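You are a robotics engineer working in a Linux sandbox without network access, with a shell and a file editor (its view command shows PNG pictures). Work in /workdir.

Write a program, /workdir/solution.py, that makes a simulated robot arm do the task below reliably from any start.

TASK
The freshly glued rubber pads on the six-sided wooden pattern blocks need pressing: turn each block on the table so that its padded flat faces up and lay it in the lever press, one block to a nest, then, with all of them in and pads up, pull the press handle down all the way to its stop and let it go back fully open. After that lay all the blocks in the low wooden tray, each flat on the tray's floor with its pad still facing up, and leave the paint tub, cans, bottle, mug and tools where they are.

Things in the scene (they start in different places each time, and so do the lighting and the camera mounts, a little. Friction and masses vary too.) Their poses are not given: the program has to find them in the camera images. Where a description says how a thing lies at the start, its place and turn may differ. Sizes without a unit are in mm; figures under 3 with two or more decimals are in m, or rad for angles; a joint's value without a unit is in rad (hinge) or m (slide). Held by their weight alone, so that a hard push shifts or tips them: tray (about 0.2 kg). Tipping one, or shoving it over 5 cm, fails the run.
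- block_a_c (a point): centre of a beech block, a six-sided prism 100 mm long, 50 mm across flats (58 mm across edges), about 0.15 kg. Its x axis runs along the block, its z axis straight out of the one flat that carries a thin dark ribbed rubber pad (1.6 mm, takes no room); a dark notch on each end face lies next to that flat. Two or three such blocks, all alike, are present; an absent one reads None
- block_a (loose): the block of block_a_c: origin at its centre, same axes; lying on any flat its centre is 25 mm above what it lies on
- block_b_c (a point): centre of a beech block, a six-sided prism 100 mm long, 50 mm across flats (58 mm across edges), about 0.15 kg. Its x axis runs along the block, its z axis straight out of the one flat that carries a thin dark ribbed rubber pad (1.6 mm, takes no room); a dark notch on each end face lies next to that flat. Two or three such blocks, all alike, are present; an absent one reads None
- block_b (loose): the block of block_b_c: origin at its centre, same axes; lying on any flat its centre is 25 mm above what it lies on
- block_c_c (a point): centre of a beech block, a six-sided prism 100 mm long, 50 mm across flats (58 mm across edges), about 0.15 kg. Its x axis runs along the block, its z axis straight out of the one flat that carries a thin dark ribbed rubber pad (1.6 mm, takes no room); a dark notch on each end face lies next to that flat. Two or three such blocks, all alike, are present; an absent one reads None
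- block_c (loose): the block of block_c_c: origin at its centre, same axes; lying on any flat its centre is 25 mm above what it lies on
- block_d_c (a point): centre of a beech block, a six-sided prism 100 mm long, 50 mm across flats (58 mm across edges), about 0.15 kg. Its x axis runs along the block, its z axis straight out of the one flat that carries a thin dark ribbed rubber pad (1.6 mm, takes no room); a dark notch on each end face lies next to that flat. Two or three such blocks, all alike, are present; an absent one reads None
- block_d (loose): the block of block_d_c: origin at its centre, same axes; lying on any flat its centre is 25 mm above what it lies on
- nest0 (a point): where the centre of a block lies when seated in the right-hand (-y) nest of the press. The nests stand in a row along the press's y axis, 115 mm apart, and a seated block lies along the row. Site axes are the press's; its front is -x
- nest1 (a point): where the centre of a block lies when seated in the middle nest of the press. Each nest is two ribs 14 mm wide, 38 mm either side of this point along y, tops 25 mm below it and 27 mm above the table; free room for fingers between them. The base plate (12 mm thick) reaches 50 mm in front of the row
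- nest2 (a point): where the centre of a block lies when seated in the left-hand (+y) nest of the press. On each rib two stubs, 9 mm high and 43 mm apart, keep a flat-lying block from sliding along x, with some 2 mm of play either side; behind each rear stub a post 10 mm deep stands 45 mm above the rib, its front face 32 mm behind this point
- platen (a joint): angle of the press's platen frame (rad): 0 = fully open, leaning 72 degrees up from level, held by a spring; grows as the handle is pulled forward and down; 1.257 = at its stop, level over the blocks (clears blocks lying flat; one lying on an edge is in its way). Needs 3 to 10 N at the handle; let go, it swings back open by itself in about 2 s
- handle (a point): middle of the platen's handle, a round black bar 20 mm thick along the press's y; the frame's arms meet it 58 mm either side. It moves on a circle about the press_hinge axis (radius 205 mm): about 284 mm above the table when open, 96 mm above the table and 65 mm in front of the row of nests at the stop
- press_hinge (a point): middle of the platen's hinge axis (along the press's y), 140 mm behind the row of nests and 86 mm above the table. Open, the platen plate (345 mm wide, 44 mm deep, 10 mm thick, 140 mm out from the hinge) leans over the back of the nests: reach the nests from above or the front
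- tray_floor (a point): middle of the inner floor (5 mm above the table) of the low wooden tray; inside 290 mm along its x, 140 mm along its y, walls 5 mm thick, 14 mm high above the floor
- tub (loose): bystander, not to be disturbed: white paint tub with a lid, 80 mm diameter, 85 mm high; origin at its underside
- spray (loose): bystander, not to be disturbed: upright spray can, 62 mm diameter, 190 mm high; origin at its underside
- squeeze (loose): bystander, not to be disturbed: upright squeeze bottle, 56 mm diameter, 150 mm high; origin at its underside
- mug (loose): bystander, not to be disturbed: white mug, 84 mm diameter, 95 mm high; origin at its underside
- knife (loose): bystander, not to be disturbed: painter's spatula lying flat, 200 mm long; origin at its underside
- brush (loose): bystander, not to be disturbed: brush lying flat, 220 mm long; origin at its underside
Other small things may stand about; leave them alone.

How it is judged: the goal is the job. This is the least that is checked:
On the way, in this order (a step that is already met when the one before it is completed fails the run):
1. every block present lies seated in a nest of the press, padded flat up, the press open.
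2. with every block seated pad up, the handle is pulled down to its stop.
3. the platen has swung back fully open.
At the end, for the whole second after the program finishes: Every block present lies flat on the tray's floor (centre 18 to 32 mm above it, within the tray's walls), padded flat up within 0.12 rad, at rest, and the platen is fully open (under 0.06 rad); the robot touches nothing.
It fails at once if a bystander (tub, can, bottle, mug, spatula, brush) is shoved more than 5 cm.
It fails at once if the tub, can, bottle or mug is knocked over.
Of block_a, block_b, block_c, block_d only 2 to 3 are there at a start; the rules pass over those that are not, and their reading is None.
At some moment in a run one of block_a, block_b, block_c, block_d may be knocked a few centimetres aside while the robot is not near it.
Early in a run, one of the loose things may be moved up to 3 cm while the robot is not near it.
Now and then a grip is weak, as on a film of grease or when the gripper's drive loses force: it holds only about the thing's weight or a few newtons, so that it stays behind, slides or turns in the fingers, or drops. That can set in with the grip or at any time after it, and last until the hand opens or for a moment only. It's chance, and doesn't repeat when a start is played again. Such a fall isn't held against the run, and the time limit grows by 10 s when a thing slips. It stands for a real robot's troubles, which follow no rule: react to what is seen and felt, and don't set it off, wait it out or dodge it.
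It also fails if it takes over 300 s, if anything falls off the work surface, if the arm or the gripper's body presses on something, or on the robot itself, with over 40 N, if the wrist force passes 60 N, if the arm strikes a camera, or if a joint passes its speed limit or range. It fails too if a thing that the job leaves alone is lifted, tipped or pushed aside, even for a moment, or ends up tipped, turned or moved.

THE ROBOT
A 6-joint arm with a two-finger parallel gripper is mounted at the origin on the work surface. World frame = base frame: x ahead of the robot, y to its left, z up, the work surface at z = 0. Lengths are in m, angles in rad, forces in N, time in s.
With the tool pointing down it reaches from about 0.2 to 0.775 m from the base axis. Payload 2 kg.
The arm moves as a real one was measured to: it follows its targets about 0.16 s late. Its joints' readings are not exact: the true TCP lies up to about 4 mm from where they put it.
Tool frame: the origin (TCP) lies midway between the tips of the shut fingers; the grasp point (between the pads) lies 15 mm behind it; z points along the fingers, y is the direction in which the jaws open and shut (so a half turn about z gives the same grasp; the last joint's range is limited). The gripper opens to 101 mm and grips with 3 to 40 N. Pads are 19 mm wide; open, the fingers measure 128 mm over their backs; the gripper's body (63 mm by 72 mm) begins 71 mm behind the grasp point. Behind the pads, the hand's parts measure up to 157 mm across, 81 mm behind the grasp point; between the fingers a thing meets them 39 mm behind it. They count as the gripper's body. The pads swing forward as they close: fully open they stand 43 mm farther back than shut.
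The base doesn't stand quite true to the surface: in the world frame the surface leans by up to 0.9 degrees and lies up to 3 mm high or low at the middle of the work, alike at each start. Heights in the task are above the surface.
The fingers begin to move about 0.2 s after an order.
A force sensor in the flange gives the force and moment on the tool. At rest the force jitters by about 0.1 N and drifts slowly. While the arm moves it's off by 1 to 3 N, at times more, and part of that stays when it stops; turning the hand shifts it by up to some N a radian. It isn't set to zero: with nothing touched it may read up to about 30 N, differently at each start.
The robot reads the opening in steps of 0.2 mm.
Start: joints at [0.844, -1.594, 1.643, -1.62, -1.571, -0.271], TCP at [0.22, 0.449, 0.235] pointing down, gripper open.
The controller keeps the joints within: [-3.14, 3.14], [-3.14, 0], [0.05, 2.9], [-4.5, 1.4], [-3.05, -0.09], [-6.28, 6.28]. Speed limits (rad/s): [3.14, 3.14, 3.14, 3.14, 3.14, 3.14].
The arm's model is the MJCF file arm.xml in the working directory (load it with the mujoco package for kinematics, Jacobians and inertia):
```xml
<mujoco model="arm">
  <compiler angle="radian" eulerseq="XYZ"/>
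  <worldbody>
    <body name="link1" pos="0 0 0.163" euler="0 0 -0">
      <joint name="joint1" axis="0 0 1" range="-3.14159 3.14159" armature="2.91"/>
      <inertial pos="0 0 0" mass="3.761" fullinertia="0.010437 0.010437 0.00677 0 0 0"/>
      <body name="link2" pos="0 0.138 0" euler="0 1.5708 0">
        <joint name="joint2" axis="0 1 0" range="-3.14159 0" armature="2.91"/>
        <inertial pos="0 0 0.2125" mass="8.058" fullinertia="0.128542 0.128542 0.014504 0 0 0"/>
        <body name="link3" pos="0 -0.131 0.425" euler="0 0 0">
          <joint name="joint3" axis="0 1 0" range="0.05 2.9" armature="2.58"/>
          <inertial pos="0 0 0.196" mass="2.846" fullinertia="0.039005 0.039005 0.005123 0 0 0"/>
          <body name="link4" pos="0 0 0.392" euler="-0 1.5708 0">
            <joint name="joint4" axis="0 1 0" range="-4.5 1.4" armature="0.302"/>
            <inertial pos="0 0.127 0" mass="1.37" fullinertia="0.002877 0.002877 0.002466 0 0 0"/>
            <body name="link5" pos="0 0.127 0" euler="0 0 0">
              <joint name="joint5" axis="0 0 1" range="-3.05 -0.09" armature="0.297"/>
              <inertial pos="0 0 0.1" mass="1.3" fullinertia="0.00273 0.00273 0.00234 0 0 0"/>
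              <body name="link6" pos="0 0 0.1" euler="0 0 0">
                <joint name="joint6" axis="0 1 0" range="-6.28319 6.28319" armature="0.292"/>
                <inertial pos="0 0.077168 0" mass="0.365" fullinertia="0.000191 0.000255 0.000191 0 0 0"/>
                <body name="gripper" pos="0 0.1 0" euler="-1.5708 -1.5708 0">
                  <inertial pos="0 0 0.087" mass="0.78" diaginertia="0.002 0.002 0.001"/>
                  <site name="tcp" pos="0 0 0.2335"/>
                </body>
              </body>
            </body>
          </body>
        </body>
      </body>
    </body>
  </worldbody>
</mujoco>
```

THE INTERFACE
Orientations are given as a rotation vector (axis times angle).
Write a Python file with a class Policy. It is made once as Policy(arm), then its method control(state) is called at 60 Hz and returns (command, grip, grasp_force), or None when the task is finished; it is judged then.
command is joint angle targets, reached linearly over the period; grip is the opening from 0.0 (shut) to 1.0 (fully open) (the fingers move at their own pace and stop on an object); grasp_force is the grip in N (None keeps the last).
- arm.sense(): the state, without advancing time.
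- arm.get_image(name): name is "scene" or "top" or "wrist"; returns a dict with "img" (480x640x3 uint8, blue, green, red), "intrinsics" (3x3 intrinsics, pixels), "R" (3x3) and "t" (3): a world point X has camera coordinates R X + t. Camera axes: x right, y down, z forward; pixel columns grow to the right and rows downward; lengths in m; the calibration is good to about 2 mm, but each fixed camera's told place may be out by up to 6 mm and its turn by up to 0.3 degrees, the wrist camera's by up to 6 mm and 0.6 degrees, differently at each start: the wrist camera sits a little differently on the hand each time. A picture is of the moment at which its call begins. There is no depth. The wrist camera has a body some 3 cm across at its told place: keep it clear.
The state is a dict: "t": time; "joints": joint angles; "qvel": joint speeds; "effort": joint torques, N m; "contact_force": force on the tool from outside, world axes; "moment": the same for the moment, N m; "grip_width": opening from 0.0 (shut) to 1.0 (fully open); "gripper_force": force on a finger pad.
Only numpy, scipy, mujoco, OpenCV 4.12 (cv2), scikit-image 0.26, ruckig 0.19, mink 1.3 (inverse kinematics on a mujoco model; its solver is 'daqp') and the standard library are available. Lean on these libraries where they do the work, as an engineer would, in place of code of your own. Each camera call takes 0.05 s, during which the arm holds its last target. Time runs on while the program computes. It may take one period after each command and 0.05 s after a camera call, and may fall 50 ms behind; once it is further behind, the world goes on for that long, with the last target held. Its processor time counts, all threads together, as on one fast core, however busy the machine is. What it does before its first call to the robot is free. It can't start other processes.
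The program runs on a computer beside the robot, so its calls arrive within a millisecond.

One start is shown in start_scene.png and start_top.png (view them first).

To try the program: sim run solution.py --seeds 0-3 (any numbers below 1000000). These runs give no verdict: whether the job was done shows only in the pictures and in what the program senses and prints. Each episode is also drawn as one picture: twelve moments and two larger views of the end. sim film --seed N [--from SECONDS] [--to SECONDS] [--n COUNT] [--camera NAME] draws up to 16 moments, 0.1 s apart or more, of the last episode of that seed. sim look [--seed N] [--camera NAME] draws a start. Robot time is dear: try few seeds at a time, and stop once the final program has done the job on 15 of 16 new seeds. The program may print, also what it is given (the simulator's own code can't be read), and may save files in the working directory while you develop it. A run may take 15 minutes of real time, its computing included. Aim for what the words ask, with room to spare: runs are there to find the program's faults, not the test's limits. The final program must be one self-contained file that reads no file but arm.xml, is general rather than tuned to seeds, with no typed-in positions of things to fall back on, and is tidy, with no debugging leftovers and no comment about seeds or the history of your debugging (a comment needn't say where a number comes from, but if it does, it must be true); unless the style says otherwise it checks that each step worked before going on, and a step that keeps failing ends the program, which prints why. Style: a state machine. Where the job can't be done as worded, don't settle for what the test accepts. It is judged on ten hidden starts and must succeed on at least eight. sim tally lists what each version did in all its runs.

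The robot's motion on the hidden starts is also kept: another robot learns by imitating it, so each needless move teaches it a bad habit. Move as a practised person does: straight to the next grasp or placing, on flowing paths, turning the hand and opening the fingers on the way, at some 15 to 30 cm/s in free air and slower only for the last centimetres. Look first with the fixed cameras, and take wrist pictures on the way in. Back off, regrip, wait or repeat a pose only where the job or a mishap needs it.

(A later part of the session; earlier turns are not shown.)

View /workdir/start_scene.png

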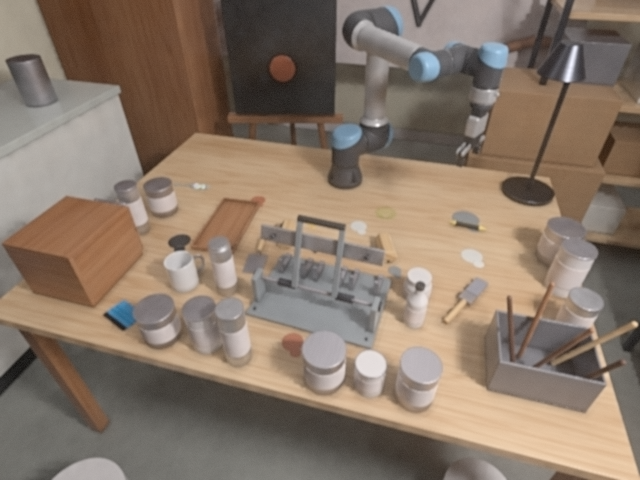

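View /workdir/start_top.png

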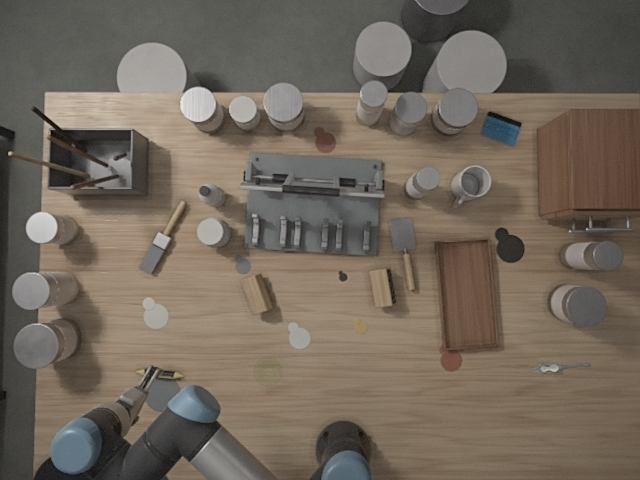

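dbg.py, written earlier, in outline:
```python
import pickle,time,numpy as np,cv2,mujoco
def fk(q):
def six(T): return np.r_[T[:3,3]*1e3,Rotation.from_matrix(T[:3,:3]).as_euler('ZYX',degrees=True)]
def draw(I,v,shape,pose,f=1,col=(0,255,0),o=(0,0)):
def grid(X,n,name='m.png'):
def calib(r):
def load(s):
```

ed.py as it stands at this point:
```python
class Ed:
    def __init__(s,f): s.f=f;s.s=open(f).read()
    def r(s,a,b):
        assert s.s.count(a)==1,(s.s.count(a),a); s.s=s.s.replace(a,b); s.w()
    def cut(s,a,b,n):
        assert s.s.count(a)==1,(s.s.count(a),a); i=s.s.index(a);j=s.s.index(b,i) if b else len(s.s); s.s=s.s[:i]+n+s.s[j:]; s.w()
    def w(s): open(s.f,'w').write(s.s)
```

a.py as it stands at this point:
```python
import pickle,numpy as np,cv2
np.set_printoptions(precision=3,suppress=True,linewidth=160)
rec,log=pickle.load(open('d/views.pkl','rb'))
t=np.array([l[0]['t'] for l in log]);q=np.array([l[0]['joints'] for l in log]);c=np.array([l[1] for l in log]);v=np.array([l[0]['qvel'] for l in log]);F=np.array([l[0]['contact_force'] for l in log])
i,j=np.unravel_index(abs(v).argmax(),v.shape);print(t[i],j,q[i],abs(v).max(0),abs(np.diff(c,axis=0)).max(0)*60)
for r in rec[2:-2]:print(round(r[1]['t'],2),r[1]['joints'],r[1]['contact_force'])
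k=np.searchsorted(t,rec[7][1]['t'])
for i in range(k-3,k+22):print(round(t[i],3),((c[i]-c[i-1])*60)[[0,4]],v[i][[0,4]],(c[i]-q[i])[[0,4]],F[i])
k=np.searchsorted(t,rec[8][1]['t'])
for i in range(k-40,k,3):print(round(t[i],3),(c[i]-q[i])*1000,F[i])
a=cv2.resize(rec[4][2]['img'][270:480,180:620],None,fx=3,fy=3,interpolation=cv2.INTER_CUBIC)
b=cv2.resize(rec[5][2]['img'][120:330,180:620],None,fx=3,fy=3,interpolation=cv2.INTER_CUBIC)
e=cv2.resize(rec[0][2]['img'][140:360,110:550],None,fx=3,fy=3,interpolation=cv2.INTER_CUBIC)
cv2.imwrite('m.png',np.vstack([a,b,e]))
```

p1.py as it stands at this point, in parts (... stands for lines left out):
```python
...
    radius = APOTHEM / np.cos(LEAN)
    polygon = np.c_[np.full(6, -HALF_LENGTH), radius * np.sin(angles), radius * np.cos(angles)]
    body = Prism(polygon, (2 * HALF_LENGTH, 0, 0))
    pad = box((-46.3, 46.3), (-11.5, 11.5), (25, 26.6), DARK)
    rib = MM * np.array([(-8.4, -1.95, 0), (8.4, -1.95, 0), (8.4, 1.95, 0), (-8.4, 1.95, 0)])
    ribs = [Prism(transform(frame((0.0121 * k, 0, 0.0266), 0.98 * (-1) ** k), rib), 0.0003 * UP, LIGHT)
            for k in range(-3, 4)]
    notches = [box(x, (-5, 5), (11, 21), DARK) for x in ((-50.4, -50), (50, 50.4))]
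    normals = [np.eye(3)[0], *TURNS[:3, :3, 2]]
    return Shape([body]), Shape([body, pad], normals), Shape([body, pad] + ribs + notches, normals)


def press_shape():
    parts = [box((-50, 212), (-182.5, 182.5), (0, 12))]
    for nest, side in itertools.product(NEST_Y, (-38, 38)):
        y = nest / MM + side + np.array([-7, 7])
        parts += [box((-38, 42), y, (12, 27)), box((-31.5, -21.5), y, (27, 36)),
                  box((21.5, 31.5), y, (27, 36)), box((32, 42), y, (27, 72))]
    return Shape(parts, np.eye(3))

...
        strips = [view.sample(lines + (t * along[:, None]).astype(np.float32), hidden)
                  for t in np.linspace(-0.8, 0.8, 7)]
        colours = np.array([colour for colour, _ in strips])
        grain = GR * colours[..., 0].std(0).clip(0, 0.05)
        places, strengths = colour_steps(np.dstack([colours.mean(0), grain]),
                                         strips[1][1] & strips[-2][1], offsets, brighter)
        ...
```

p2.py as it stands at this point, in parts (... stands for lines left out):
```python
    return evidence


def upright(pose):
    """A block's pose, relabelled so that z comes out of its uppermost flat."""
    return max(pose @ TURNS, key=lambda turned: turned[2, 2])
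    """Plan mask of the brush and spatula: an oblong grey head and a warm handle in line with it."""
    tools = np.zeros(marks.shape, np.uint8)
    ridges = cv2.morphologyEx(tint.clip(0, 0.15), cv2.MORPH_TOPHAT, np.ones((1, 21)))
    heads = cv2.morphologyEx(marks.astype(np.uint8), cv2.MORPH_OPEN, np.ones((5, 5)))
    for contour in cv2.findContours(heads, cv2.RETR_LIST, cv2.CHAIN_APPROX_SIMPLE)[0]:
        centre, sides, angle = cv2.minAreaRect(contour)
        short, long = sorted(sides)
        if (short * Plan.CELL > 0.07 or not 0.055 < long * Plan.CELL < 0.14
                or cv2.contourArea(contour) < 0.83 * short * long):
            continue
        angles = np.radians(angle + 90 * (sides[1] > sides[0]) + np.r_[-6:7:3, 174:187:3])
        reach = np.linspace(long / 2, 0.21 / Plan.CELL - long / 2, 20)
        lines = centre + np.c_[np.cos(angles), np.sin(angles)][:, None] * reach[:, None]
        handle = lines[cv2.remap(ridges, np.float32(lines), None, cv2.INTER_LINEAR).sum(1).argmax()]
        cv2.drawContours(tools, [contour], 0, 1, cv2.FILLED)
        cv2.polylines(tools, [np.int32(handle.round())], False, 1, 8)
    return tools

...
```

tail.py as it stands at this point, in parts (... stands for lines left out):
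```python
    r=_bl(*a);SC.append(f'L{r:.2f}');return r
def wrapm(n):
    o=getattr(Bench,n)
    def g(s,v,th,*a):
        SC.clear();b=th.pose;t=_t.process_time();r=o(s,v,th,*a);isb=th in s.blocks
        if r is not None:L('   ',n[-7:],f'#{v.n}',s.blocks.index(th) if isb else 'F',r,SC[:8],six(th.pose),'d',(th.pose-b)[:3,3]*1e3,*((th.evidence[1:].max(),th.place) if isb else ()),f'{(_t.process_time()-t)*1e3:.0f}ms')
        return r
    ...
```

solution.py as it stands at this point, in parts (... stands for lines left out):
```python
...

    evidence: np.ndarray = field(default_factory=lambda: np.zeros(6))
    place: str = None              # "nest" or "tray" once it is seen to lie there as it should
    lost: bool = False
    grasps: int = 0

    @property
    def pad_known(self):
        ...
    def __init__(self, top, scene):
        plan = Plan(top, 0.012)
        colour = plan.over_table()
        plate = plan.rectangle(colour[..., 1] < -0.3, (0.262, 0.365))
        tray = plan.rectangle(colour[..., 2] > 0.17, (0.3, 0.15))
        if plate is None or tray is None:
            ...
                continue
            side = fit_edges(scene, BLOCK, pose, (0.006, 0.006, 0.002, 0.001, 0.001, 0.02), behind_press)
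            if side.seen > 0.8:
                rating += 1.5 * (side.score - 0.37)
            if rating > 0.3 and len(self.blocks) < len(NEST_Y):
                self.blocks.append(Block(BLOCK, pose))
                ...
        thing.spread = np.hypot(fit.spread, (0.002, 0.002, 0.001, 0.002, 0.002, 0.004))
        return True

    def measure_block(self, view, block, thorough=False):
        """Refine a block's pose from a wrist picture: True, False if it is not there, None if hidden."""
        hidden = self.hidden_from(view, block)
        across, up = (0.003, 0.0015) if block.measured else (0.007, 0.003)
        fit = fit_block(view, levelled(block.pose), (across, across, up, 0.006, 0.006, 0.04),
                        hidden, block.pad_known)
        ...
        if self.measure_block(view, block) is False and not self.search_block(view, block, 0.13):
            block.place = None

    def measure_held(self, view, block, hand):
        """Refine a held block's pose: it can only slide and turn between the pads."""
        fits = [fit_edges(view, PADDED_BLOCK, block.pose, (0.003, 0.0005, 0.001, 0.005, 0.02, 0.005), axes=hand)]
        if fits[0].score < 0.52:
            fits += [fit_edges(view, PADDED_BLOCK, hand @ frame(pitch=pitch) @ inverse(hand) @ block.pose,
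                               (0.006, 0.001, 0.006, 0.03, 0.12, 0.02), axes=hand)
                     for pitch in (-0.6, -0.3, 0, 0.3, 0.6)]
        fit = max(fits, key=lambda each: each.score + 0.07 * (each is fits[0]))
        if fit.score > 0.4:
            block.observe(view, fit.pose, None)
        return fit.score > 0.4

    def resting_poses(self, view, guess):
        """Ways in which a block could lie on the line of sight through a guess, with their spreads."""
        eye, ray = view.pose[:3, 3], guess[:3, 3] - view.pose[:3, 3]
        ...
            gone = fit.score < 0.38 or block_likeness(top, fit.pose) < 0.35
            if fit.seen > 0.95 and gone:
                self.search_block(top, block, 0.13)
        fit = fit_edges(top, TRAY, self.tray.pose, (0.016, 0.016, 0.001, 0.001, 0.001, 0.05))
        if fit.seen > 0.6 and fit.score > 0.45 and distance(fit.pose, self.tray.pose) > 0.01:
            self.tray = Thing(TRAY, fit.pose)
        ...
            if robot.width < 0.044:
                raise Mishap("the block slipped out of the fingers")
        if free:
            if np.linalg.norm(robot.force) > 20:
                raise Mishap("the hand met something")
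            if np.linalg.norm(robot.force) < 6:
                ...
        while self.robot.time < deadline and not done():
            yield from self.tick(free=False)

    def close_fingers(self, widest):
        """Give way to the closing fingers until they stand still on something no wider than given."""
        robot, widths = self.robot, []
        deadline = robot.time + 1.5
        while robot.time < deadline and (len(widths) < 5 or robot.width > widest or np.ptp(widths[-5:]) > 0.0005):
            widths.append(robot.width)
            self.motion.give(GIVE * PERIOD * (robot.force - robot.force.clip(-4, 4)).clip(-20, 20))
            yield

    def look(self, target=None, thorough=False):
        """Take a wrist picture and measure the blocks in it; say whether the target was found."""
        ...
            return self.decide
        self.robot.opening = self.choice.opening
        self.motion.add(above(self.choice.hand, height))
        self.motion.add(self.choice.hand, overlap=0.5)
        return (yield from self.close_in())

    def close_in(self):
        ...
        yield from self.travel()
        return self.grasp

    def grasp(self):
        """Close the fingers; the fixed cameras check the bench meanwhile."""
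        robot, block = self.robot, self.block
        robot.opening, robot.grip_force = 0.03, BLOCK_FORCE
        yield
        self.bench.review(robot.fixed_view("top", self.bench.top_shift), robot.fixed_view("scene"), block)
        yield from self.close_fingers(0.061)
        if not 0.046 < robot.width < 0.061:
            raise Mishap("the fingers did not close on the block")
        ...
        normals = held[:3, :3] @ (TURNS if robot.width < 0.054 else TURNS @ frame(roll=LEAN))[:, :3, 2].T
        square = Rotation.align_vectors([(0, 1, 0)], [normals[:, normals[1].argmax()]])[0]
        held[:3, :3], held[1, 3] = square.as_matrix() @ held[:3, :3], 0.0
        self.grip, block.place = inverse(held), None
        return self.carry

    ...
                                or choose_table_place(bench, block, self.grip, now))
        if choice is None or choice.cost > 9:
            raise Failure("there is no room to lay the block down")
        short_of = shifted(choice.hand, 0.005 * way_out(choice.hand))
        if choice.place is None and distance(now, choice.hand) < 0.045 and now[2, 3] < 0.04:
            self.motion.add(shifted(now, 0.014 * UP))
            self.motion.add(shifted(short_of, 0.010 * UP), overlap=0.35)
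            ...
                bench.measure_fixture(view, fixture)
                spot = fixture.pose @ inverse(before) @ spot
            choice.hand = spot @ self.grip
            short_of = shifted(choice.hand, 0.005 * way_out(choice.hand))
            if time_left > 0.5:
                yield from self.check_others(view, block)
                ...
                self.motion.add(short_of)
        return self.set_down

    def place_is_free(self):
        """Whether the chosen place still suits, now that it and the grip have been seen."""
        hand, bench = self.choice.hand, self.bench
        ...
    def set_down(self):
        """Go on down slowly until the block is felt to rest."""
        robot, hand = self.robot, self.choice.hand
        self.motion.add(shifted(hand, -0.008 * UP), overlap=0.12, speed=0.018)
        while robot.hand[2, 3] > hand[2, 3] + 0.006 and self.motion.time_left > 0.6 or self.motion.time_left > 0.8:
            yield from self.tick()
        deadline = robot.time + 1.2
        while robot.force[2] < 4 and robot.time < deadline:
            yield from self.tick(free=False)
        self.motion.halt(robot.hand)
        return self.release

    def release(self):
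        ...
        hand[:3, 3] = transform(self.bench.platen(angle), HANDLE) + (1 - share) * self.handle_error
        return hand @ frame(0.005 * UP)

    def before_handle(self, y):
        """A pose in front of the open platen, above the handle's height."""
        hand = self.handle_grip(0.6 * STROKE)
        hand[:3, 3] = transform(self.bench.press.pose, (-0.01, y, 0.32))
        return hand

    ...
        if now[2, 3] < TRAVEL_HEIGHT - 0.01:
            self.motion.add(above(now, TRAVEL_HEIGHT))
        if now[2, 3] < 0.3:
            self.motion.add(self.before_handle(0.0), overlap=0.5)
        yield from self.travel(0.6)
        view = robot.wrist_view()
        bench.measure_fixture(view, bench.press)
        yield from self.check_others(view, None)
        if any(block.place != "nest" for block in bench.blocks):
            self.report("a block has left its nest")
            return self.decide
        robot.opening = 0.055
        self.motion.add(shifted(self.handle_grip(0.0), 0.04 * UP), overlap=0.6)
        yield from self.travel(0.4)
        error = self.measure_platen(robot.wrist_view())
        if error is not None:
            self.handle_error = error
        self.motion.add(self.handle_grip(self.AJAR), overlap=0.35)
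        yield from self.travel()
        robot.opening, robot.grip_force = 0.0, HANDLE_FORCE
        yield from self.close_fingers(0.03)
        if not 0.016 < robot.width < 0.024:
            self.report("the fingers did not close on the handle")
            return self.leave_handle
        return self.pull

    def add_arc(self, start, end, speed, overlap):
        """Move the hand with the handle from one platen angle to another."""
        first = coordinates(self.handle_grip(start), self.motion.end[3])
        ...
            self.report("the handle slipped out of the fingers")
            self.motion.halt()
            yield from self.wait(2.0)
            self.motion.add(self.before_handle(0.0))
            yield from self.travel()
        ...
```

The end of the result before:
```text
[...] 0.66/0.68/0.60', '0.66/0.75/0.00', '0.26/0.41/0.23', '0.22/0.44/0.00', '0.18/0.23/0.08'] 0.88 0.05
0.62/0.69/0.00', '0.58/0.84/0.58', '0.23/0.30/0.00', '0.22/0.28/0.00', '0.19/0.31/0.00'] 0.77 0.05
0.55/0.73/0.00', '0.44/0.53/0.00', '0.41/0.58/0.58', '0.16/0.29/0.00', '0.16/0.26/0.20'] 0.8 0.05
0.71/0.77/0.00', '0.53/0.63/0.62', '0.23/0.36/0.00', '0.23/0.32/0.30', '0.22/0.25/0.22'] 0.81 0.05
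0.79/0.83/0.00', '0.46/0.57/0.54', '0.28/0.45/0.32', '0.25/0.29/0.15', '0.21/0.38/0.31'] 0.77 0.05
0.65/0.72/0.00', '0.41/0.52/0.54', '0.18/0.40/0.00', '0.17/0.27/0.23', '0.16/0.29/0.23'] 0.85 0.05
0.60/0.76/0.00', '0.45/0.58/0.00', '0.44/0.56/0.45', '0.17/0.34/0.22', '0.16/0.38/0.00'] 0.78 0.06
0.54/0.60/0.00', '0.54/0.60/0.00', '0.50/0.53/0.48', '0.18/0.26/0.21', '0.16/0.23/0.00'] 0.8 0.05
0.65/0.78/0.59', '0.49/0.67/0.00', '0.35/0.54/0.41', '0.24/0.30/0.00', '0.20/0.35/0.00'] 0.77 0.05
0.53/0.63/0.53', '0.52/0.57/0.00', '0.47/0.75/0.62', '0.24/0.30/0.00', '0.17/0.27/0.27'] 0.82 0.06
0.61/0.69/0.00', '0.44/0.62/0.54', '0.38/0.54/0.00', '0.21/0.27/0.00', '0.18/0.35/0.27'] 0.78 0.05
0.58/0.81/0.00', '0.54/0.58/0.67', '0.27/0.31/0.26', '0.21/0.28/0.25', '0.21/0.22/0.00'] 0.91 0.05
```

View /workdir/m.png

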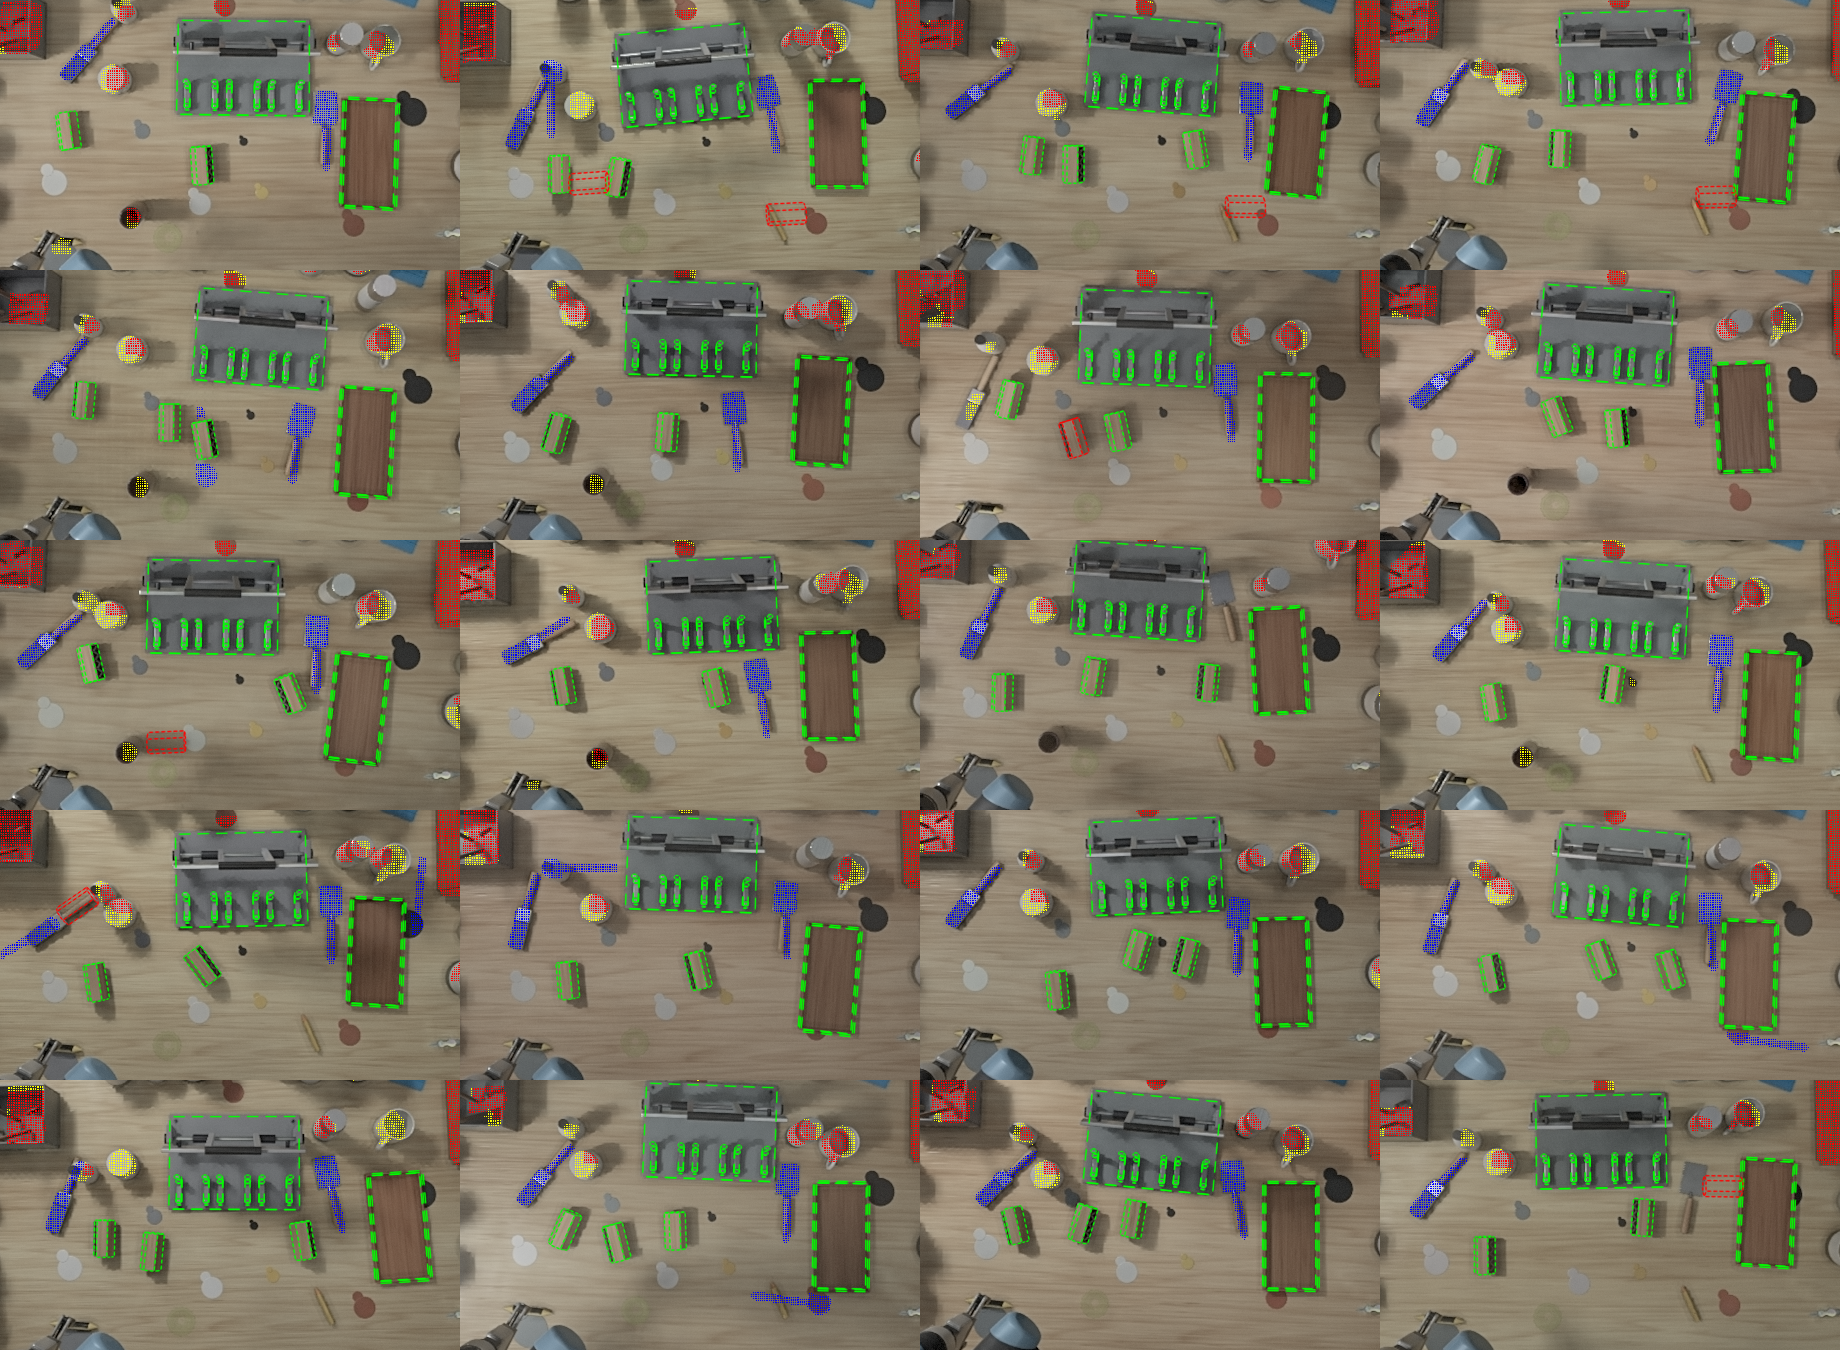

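```bash
cd /workdir; cat > t8.py <<'E'
from dbg import *
B=[];T=[];PL=[];PR=[]
for s in (4,5,6):
    TR,P=load(s)
    for k,p in enumerate(P):
        if p['pose'][2,3]>.8:continue
        v=view(p);F=[f for f in p['fits'] if 'PADDED' in f[0]]
        if F and F[0][2]>.56 and slant(F[0][1])<.03 and distance(F[0][1],v.pose)<.3:
            f=fit_block(v,F[0][1],(.003,.003,.003,.02,.02,.02),None,True)
            if f.seen>.88 and f.score>.5:B.append((v,f.pose,None))
        for f in p['fits']:
            H=v.masked([transform(F[0][1],BLOCK.corners)]) if F else None
            if f[0]=='TRAY':T.append((v,f[1],H))
            if f[0]=='PRESS':PR.append((v,f[1],H))
            if f[0]=='PLATEN':PL.append((v,f[1],None))
print(len(B),len(T),len(PR),len(PL))
def blk(L,W,per,ang,rw,nw,n0,n1,R):
    a=LEAN+FLAT*np.arange(6);r=R*MM;body=Prism(np.c_[np.full(6,-.05),r*np.sin(a),r*np.cos(a)],(.1,0,0))
    rib=MM*np.array([(-8.4,-rw,0),(8.4,-rw,0),(8.4,rw,0),(-8.4,rw,0)])
    return Shape([body,box((-L,L),(-W,W),(25,26.6),1)]+[Prism(transform(frame((per*MM*k,0,.0266),ang*(-1)**k),rib),.0003*UP,-1) for k in range(-3,4)]+[box(x,(-nw,nw),(n0,n1),1) for x in((-50.4,-50),(50,50.4))],[np.eye(3)[0],*TURNS[:3,:3,2]])
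def opt(mk,x,st,D,sp):
    def ev(x):
        sh=mk(*x);F=[fit_edges(v,sh,p,sp,h) for v,p,h in D];return np.mean([f.score for f in F]),np.mean([f.pose[:3,3]-d[1][:3,3] for f,d in zip(F,D)],0)*1e3
    x=np.array(x,float);b=ev(x);print(b)
    for it in range(4):
        for d in st:
            for sg in(1,-1):
                c=ev(x+sg*d)
                if c[0]>b[0]+.001:b=c;x=x+sg*d;break
    print(x,b)
opt(blk,(46.3,11.5,12.1,.98,1.95,5,11,21,28.87),np.vstack([[.35,.08,.09,0,0,0,0,0,0],np.diag((.25,.25,.07,.02,.15,.5,1,1,.2))]),B[:16],(.002,.002,.003,.02,.02,.02))
def prs(a,b,c,y,r):
    parts=[box((-50,r),(-y,y),(0,12))]
    for n,s in itertools.product(NEST_Y,(-38,38)):
        Y=n/MM+s+np.array([-7,7]);parts+=[box((-a,c),Y,(12,27)),box((-b,-21.5),Y,(27,36)),box((21.5,min(b,32)),Y,(27,36)),box((32,42),Y,(27,72))]
    return Shape(parts,np.eye(3))
opt(prs,(38,31.5,42,182.5,212),np.diag((1,1,1,1,2)),PR[::2][:12],(.002,.002,.003,.01,.01,.01))
X=[]
for sh,D in((TRAY,T[:4]),(PLATEN,PL[:2])):
  for v,p,h in D:
    f=fit_edges(v,sh,p,(.004,.004,.004,.01,.01,.01),h);print(six(f.pose),f.score);I=cv2.resize(v.img[:400],None,fx=1.5,fy=1.5);draw(I,v,sh,f.pose,1.5);X.append(I)
grid(X,2)
E
OMP_NUM_THREADS=1 python3 t8.py
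```

View /workdir/m.png

```text
5 18 21 8
(np.float64(0.7123360081905785), array([-0.  ,  0.02, -0.  ]))
[46.3  11.25 12.03  0.98  1.95  5.   10.   22.   28.87] (np.float64(0.7208657736515774), array([-0.05, -0.04,  0.37]))
(np.float64(0.458075728160517), array([-0.05, -0.06, -0.03]))
[ 40.   33.5  40.  184.5 214. ] (np.float64(0.4980572158860164), array([-0.12, -0.08, -0.7 ]))
[ 404.01 -321.7    -1.21   -3.39   -0.36    0.11] 0.5551129143937392
[ 403.92 -317.89   -3.72   -3.24   -0.43    1.46] 0.7309330591650534
[ 405.52 -320.63   -6.08   -3.46   -0.25    0.54] 0.5244472436317313
[ 404.64 -317.3    -4.73   -3.19    0.19    1.2 ] 0.6401168444703782
[748.24 -25.54  86.97  -2.36  71.3    1.61] 0.5044950721334479
[746.03 -26.18  83.86  -2.61  71.5    0.86] 0.4697124056484913
```

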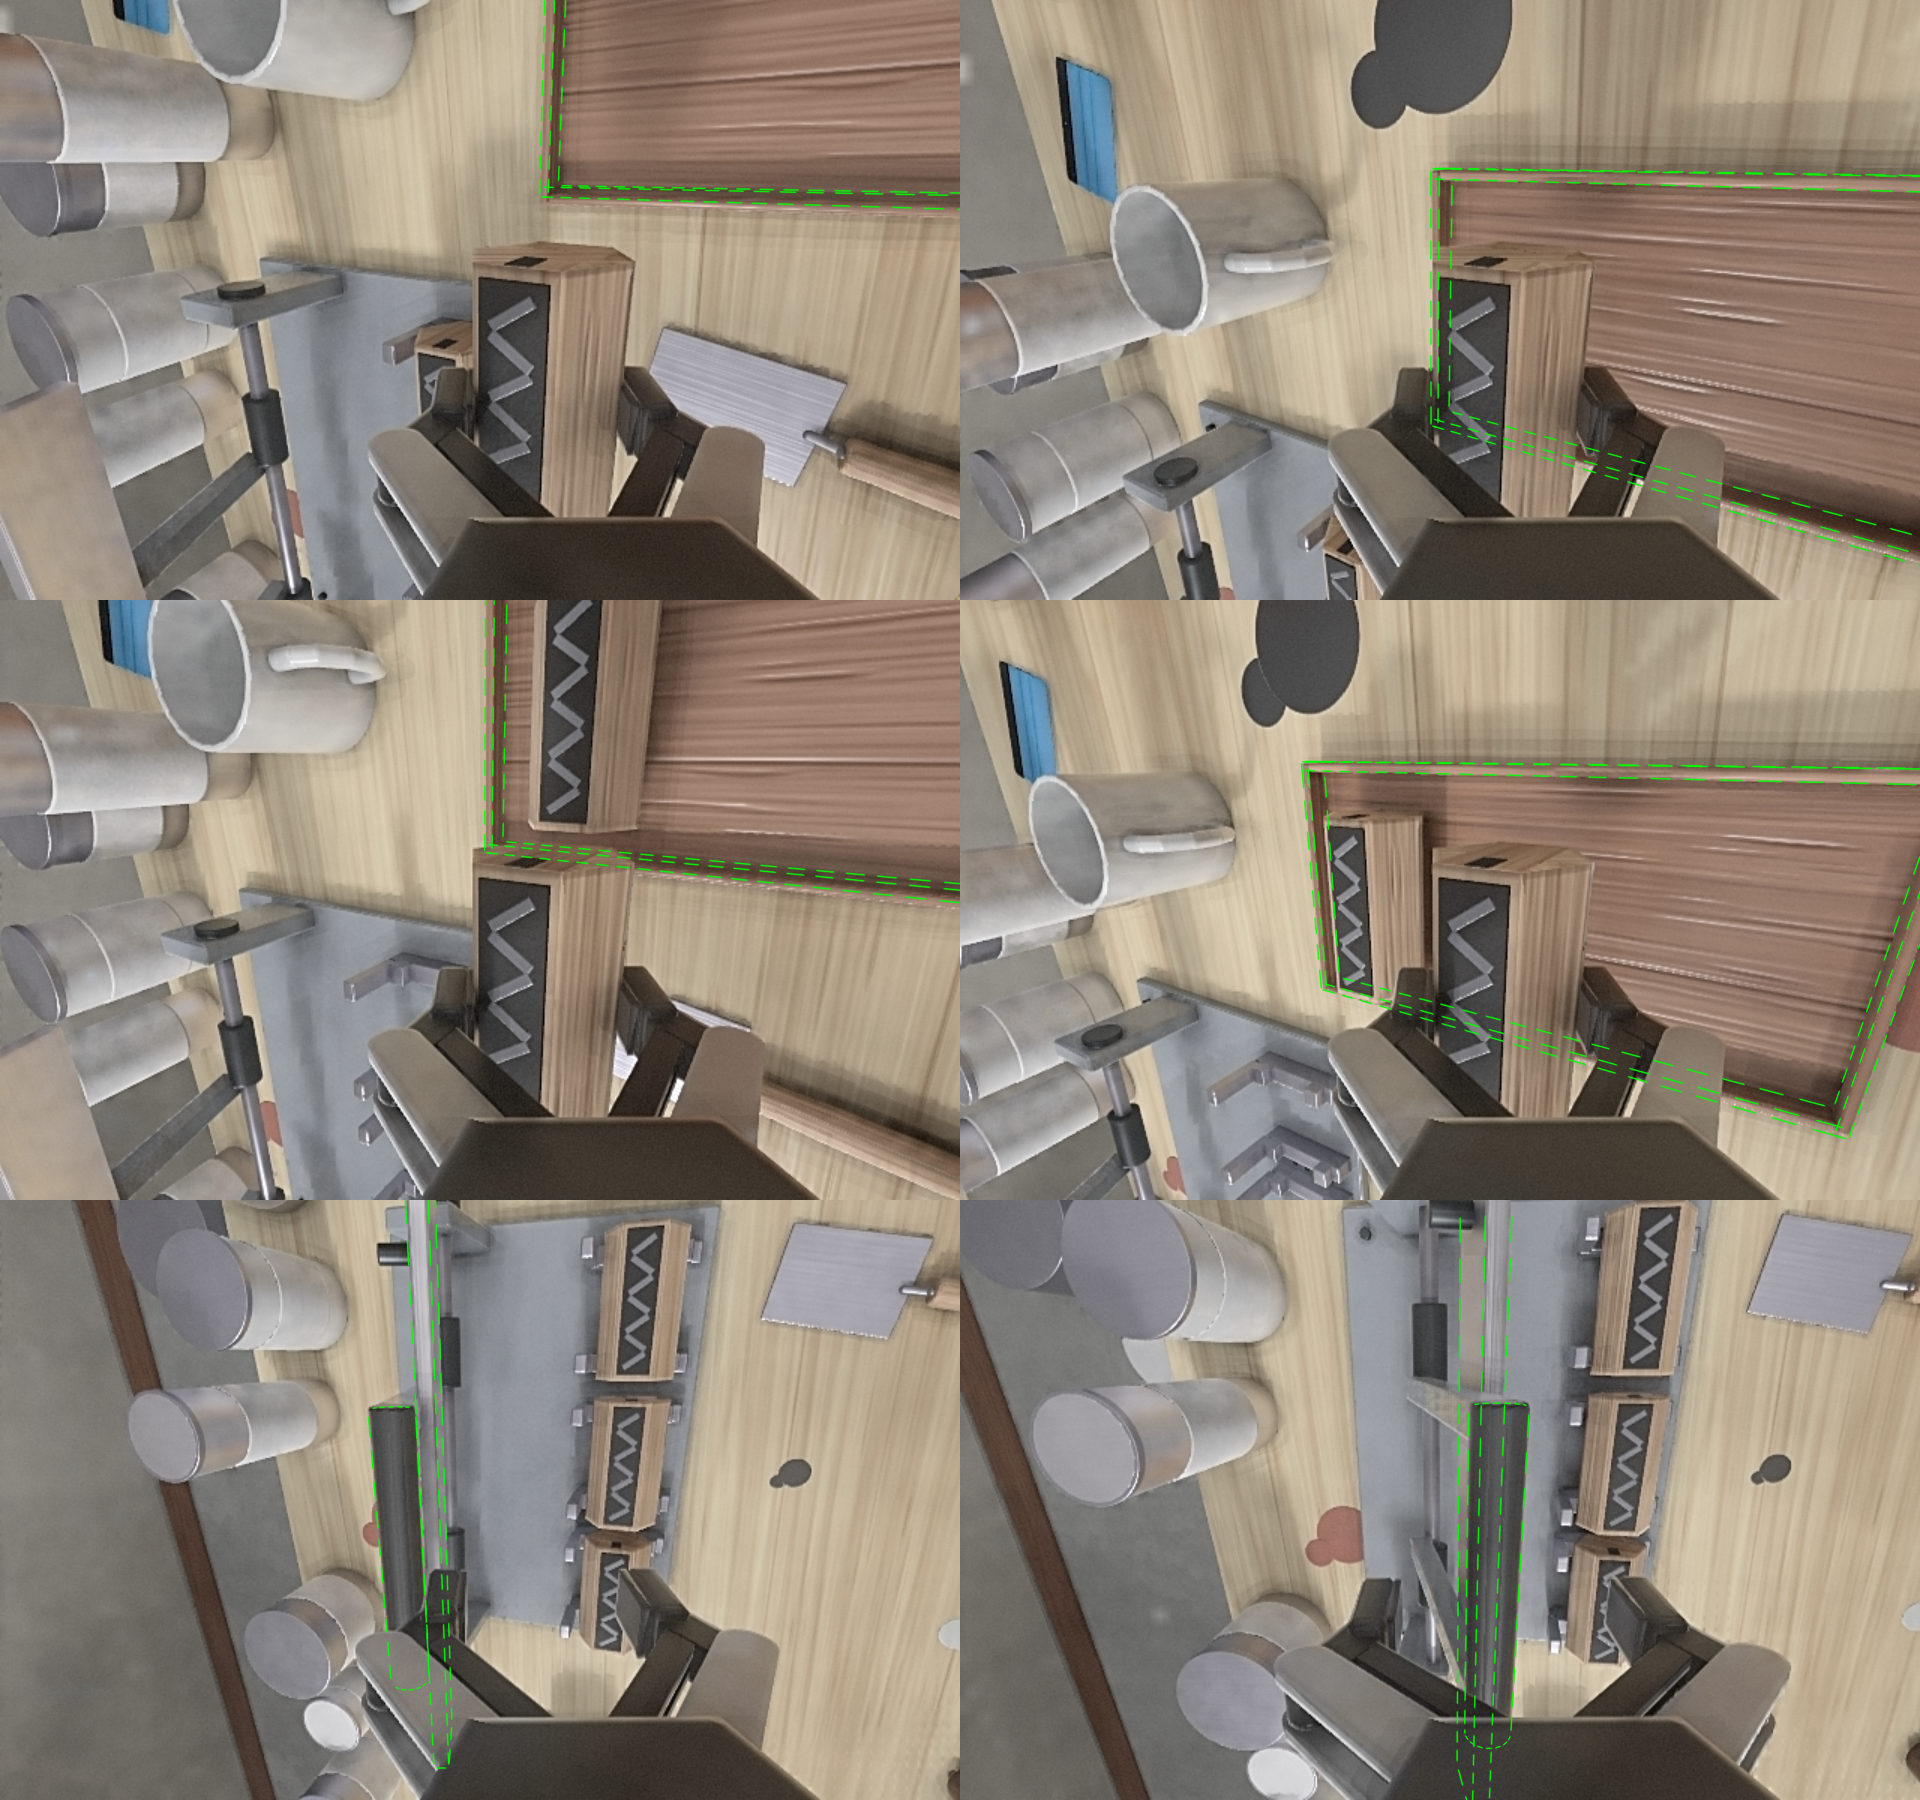

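```bash
cd /workdir; python3 - <<'E'
from ed import Ed
e=Ed('p1.py')
e.r("GR = 4\n","");e.r("GR * colours","4 * colours")
e.r("(-46.3, 46.3), (-11.5, 11.5)","(-46.2, 46.2), (-11.3, 11.3)");e.r("0.0121 * k","0.012 * k");e.r("(11, 21), DARK","(10, 22), DARK")
e.r("(-50, 212), (-182.5, 182.5)","(-50, 214), (-184.5, 184.5)");e.r("box((-38, 42), y, (12, 27)), box((-31.5, -21.5)","box((-40, 40), y, (12, 27)), box((-33.5, -21.5)");e.r("(21.5, 31.5)","(21.5, 32)")
e=Ed('p2.py')
e.r("cv2.MORPH_OPEN, np.ones((5, 5)))","cv2.MORPH_OPEN, np.ones((7, 7)))")
e.r("or cv2.contourArea(contour) < 0.83 * short * long","or long < 1.1 * short or cv2.contourArea(contour) < 0.81 * short * long")
e.r("        handle = lines[cv2.remap(ridges, np.float32(lines), None, cv2.INTER_LINEAR).sum(1).argmax()]\n        cv2.drawContours(tools, [contour], 0, 1, cv2.FILLED)\n        cv2.polylines(tools, [np.int32(handle.round())], False, 1, 8)",
"""        warmth = np.median(cv2.remap(ridges, np.float32(lines), None, cv2.INTER_LINEAR), axis=1)
        if warmth.max() > 0.03:
            cv2.drawContours(tools, [contour], 0, 1, cv2.FILLED)
            cv2.polylines(tools, [np.int32(lines[warmth.argmax()].round())], False, 1, 8)""")
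e=Ed('p3.py')
e.r("(0.262, 0.365)","(0.264, 0.369)")
e.r("rating += 1.5 * (side.score - 0.37)","rating += 1.5 * (side.score - 0.36)")
e.r("    lost: bool = False\n","    lost: bool = False\n    strayed: bool = False          # it has moved by itself since it was last held\n")
e.cut("        across, up = (0.003","    def measure_held",'''        across = 0.003 if block.measured else 0.007
        spread = (across, across, 0.0015 if just_laid else 0.003, 0.008, 0.008, 0.04)
        fit = fit_block(view, levelled(block.pose), spread, hidden, block.pad_known)
        if fit.seen < 0.45:
            return None
        suspect = just_laid or fit.score < 0.5 or slant(upright(block.pose)) > 0.05
        if suspect and (fit.score < 0.3 or self.supports(block.pose)):
            askew = fit_block(view, block.pose, (0.004, 0.004, 0.004, 0.1, 0.07, 0.05), hidden, block.pad_known)
            if askew.score > fit.score + 0.08:
                fit = askew
        if fit.score < 0.36 or fit.score < 0.52 and block_likeness(view, fit.pose, hidden) < 0.25:
            return False
        self.note_measured(block, fit.pose)
        block.observe(view, fit.pose, hidden)
        block.place = self.place_of(block)
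        return True

    def check_block(self, view, block):
        """See in passing whether a block is still where it was, and find it again if not."""
        if distance(block.pose, view.pose) > 0.55:
            return
        fit = fit_block(view, block.pose, (0.003, 0.003, 0.002, 0.01, 0.01, 0.02),
                        self.hidden_from(view, block), block.pad_known)
        settled = block.measured and block.pad_known and not block.strayed
        if fit.seen < 0.7 or settled and fit.score > 0.42 and distance(fit.pose, block.pose) < 0.009:
            return
        if self.measure_block(view, block) is False and not self.search_block(view, block, 0.13):
            block.place = None

''')
e.r("def measure_block(self, view, block, thorough=False)","def measure_block(self, view, block, just_laid=False)")
e.s=e.s.replace("thorough","just_laid")
e.r("each.score + 0.07 * (each","each.score + 0.1 * (each");e.r("fits[0].score < 0.52","fits[0].score < 0.5");e.r("(0.003, 0.0005, 0.001, 0.005, 0.02, 0.005)","(0.003, 0.0007, 0.0015, 0.01, 0.02, 0.01)")
e.cut("    def resting_poses","        fit = fit_edges(top, TRAY, self.tray.pose",'''    def supports(self, pose):
        """The fixtures on which a block at this pose could be lying."""
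        return [thing for thing in (self.press, self.tray)
                if clearance(pose[None, :3, 3] * (1, 1, 0), thing.pose, np.array(
                    [(thing.shape.corners.min(0) - 0.05, thing.shape.corners.max(0) + 0.05)])) < 0]

    def resting_poses(self, view, guess, askew):
        """Ways in which a block could lie, flat or askew, on the line of sight through a guess."""
        eye, ray = view.pose[:3, 3], guess[:3, 3] - view.pose[:3, 3]

        def at(height, pitch=0.0, roll=0.0):
            return frame(eye + ray * (height - eye[2]) / ray[2], heading(guess), pitch, roll)

        heights = [thing.pose[2, 3] + (NEST_Z if thing is self.press else TRAY_FLOOR + APOTHEM)
                   for thing in self.supports(guess)]
        if not askew:
            return [at(height) for height in heights + [APOTHEM]]
        return [at(height + 0.005, pitch, roll) for height in heights or [APOTHEM]
                for pitch in (-0.25, 0, 0.25) for roll in (-0.35, 0, 0.35)]

    def search_block(self, view, block, radius, askew=True):
        """Look for a block around where it was last; lying flat is the likelier."""
        centre = block.pose[:2, 3]
        low, high = np.maximum(centre - radius, (0.1, -0.7)), np.minimum(centre + radius, (0.9, 0.7))
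        others = self.others(block)

        def free(pose):
            return not any(overlapping(pose, other.pose) for other in others)

        def rated(prior, spread, pad_known):
            fit = fit_block(view, prior, spread, None, pad_known)
            plausible = fit.score > 0.42 and fit.seen > 0.55 and free(fit.pose)
            return fit.score * block_likeness(view, fit.pose) ** 0.5 if plausible else 0.0, fit.pose

        guesses = [guess for guess in block_guesses(Plan(view, 0.035, low, high), 40) if free(guess)]
        best, best_rating = None, 0.38
        for tilted in (False, True)[:1 + askew]:
            spread = (0.007, 0.006, 0.008, 0.13, 0.11, 0.06) if tilted else (0.007, 0.006, 0.002, 0.01, 0.01, 0.06)
            for guess in guesses[:int((20 if tilted else 45) * radius)]:
                if best_rating > 0.54:
                    break
                for prior in self.resting_poses(view, guess, tilted):
                    darkest = prior @ TURNS[darkest_flat(view, prior)]
                    for rating, pose in (rated(prior, spread, False), rated(darkest, spread, True)):
                        if rating - 0.08 * tilted > best_rating:
                            best, best_rating = pose, rating - 0.08 * tilted
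        if best is not None and (block.lost or askew or distance(best, block.pose) > 0.012):
            block.strayed |= block.lost or distance(best, block.pose) > 0.012
            block.observe(view, best, None)
            block.place = self.place_of(block)
        return best is not None

    def review(self, top, scene, held):
        """Notice from the fixed cameras what has been moved meanwhile."""
        for block in self.others(held):
            fit = fit_block(top, block.pose, self.TOP_SPREAD, None, block.pad_known)
            gone = fit.score * block_likeness(top, fit.pose) < 0.27 or distance(fit.pose, block.pose) > 0.012
            if fit.seen > 0.9 and gone:
                self.search_block(top, block, 0.12, askew=False)
''')
e.cut("        self.motion.add(self.choice.hand, overlap=0.5)\n","    def grasp(",'''        if block.strayed:
            self.motion.add(shifted(self.choice.hand, 0.04 * way_out(self.choice.hand)), overlap=0.5)
        else:
            self.motion.add(self.choice.hand, overlap=0.5)
        return (yield from self.close_in())

    def close_in(self):
        """Correct the last centimetres to the grasp from a close picture; go gently if in doubt."""
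        robot, block, hand = self.robot, self.block, self.choice.hand
        yield from self.travel(0.2 if block.strayed else 0.35)
        found = self.bench.measure_block(robot.wrist_view(), block)
        if found:
            hand = min((block.pose @ grip for grip, _ in grips(block.pose)),
                       key=lambda other: np.linalg.norm((other - hand) * (1, 1, 1, 10)))
        elif not block.strayed:
            self.motion.halt()
        self.motion.add(hand, speed=Motion.SPEED if found and not block.strayed else 0.04)
        while self.motion.time_left > 0:
            yield from self.tick()
            if robot.force[2] > 6 and distance(robot.hand, hand) < 0.01:
                self.motion.halt(shifted(robot.hand, 0.003 * UP))
        return self.grasp

''')
e.r("self.grip, block.place = inverse(held), None","self.grip, block.place, block.strayed = inverse(held), None, False")
e.r("np.linalg.norm(robot.force) > 20","np.linalg.norm(robot.force) > 15")
e.r("""        yield
        self.bench.review(""","""        for _ in range(6):
            yield from self.give_way()
        self.bench.review(""")
e.r("""            self.motion.give(GIVE * PERIOD * (robot.force - robot.force.clip(-4, 4)).clip(-20, 20))
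            yield
""","            yield from self.give_way()\n")
e.r("    def close_fingers(",'''    def give_way(self):
        """Let a period pass, yielding to any strain on the hand."""
        force = self.robot.force
        self.motion.give(GIVE * PERIOD * (force - force.clip(-4, 4)).clip(-20, 20))
        yield

    def close_fingers(''')
e.r("        short_of = shifted(choice.hand, 0.005 * way_out(choice.hand))\n        if choice.place is None","        if choice.place is None")
e.r("            short_of = shifted(choice.hand, 0.005 * way_out(choice.hand))\n","")
e.s=e.s.replace("short_of","self.just_short()");e.w()
e.r("    def place_is_free(",'''    def just_short(self):
        """Where the slow end of a set-down begins; the tray's height is the least well known."""
        gap = 0.008 if self.choice.place == "tray" else 0.005
        return shifted(self.choice.hand, gap * UP + 0.003 * (way_out(self.choice.hand) - UP))

    def place_is_free(''')
e.cut("        self.motion.add(shifted(hand, -0.008","        self.motion.halt(robot.hand)\n        return self.release",'''        yield from self.travel(0.12)
        self.motion.add(shifted(hand, -0.009 * UP), speed=0.018)
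        deadline = robot.time + self.motion.time_left + 0.2
        while robot.force[2] < 4 and robot.time < deadline:
            yield from self.tick(free=robot.hand[2, 3] > hand[2, 3] + 0.012)
''')
e.cut("        yield from self.travel(0.6)\n        view = robot.wrist_view()\n        bench.measure_fixture(view, bench.press)","        self.motion.add(self.handle_grip(self.AJAR)",'''        self.motion.add(shifted(self.handle_grip(0.0), 0.04 * UP), overlap=0.6)
        yield from self.travel(1.0)
        robot.opening = 0.06
        yield from self.travel(0.45)
        view = robot.wrist_view()
        bench.measure_fixture(view, bench.press)
        error = self.measure_platen(view)
        if error is not None:
            self.handle_error = error
        yield from self.check_others(view, None)
        if any(block.place != "nest" for block in bench.blocks):
            self.report("a block has left its nest")
            self.motion.add(self.before_handle())
            return self.decide
''')
e.s=e.s.replace("before_handle(0.0)","before_handle()").replace("def before_handle(self, y)","def before_handle(self)").replace("(-0.01, y, 0.32)","(-0.01, 0, 0.32)");e.w()
e=Ed('p2.py')
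e.r("def upright(",'''def darkest_flat(view, pose):
    """Which of the flats that face the camera looks the darkest."""
    eye = (inverse(pose) @ view.pose)[:3, 3]
    line = [(x, 0, APOTHEM) for x in np.linspace(-0.035, 0.035, 15)]
    colour = view.sample(view.project(np.array([transform(pose @ turn, line) for turn in TURNS])))[0]
    facing = TURNS[:, :3, 2] @ eye > 0.25 * np.linalg.norm(eye)
    return np.where(facing, lightness(colour).mean(1), np.inf).argmin()


def upright(''')
e=Ed('tail.py');e.r("def g(s,v,th,*a):","def g(s,v,th,*a,**k):");e.r("r=o(s,v,th,*a)","r=o(s,v,th,*a,**k)")
E
cat > t9.py <<'E'
from dbg import *
import sys
rng=np.random.default_rng(1)
for s in map(int,sys.argv[1:]):
    TR,P=load(s);b=Bench(view(P[0]),view(P[1]));out=[]
    for n,th in(('PRESS',b.press),('TRAY',b.tray)):th.pose=[f[1] for p in P if p['pose'][2,3]<.8 for f in p['fits'] if f[0]==n][-1]
    for k,p in enumerate(P):
        F=[f for f in p['fits'] if 'BLOCK' in f[0] and f[0]!='BLOCK']
        if not F or k<2:continue
        v=view(p);T=[]
        for f in F[:6]:
            if slant(upright(f[1]))>.02:continue
            g=fit_block(v,f[1],(.003,.003,.003,.01,.01,.02),None,True)
            if g.score>.55 and g.seen>.4 and all(distance(g.pose,t.pose)>.05 for t in T):T.append(g)
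        T.sort(key=lambda g:-g.seen)
        if not T or T[0].seen<.8:continue
        t=T[0].pose;a=rng.uniform(0,7);blk=Block(BLOCK,shifted(t,(.03*np.cos(a),.03*np.sin(a),0)),lost=True);b.blocks=[blk]+[Block(BLOCK,g.pose) for g in T[1:]]
        t0=time.time();r=b.search_block(v,blk,.13);e=distance(blk.pose,t)*1e3
        out.append(f"{k}{'T' if v.pose[2,3]>1 else ''}:{e:.0f}/{np.degrees(np.arccos(min(1,blk.pose[:3,2]@t[:3,2]))):.0f}{'' if blk.pad_known else '?'}/{time.time()-t0:.1f}s/L{block_likeness(v,t):.1f}" if r else f'{k}:NONE L{block_likeness(v,t):.1f}')
    print(s,'  '.join(out))
E
for s in 4 5 6; do OMP_NUM_THREADS=1 python3 t9.py $s & done; wait
```

```text
5 2:0/0/0.1s/L1.0  3:0/0/0.1s/L1.0  4:NONE L1.0  10:0/0/0.1s/L0.9  13T:2/0/0.1s/L0.8  20:7/1?/0.3s/L0.9  21T:2/0/0.1s/L0.8  25T:2/0/0.1s/L0.9  27:1/0/0.1s/L1.0  28:2/0/0.1s/L1.0  29:0/0/0.1s/L1.0  30:0/0/0.1s/L1.0  31:1/0/0.1s/L1.0  33:0/0/0.1s/L1.0  34:1/0/0.1s/L1.0  36T:29/0/0.1s/L0.9  38:0/0/0.1s/L1.0  41:0/1/0.1s/L0.9  45:1/0/0.1s/L0.9  46:0/0/0.2s/L0.9  47T:29/0/0.1s/L0.8  56:0/0/0.1s/L1.0  57:0/0/0.1s/L1.0  58:0/0/0.1s/L0.8  59T:5/0/0.1s/L0.8  64:98/0/0.1s/L0.9  81:1/0/0.2s/L0.9  82:1/0/0.1s/L0.8  88:0/0/0.1s/L0.9
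4 2:4/0/0.1s/L0.9  3:2/1?/0.1s/L0.9  4:NONE L0.3  5T:2/1/0.1s/L0.7  9T:2/0/0.1s/L0.6  11:1/0/0.1s/L0.9  17T:30/0/0.1s/L0.9  23:2/7?/0.2s/L0.8  25:3/6?/0.3s/L0.9  26T:29/0/0.1s/L0.8  30T:29/0/0.5s/L0.8  35:0/0/0.1s/L1.0  38:0/0/0.1s/L0.9  39:0/0/0.1s/L0.9  40T:30/0/0.1s/L0.9  45:0/0/0.1s/L1.0  47:0/0/0.1s/L0.9  48T:30/0/0.2s/L0.9  50:0/0/0.2s/L0.9  54:89/0/0.1s/L1.0  55:0/0/0.2s/L1.0  58:0/0/0.1s/L0.9  59:NONE L0.8  61:0/0/0.1s/L0.9  63:NONE L0.0  64:1/0/0.1s/L1.0  65:1/0/0.1s/L1.0
6 3:0/1/0.4s/L0.9  4:0/0/0.1s/L0.9  7:1/3/0.4s/L1.0  10:0/0/0.1s/L1.0  11:1/0/0.1s/L0.8  12:5/4/0.3s/L0.9  13T:3/0?/0.3s/L0.9  17T:3/0?/0.3s/L0.8  21T:3/0?/0.1s/L1.0  27:5/4/0.3s/L0.9  28T:30/0/0.1s/L0.8  32T:30/0/0.4s/L0.9  36T:30/0/0.5s/L0.8  38:NONE L0.0  41:0/0/0.1s/L1.0  45T:27/0/0.1s/L0.9  50:0/0/0.2s/L0.6  51:0/0/0.1s/L0.9  55:1/0/0.1s/L1.0  56:0/0/0.1s/L0.9  63:1/0/0.1s/L1.0  64:0/0/0.1s/L1.0  65T:1/0/0.1s/L0.8  72:0/0/0.1s/L0.9  73T:1/0/0.1s/L0.9  79:85/0/0.1s/L0.9  80:0/0/0.1s/L0.7  81:83/0/0.1s/L0.8
```

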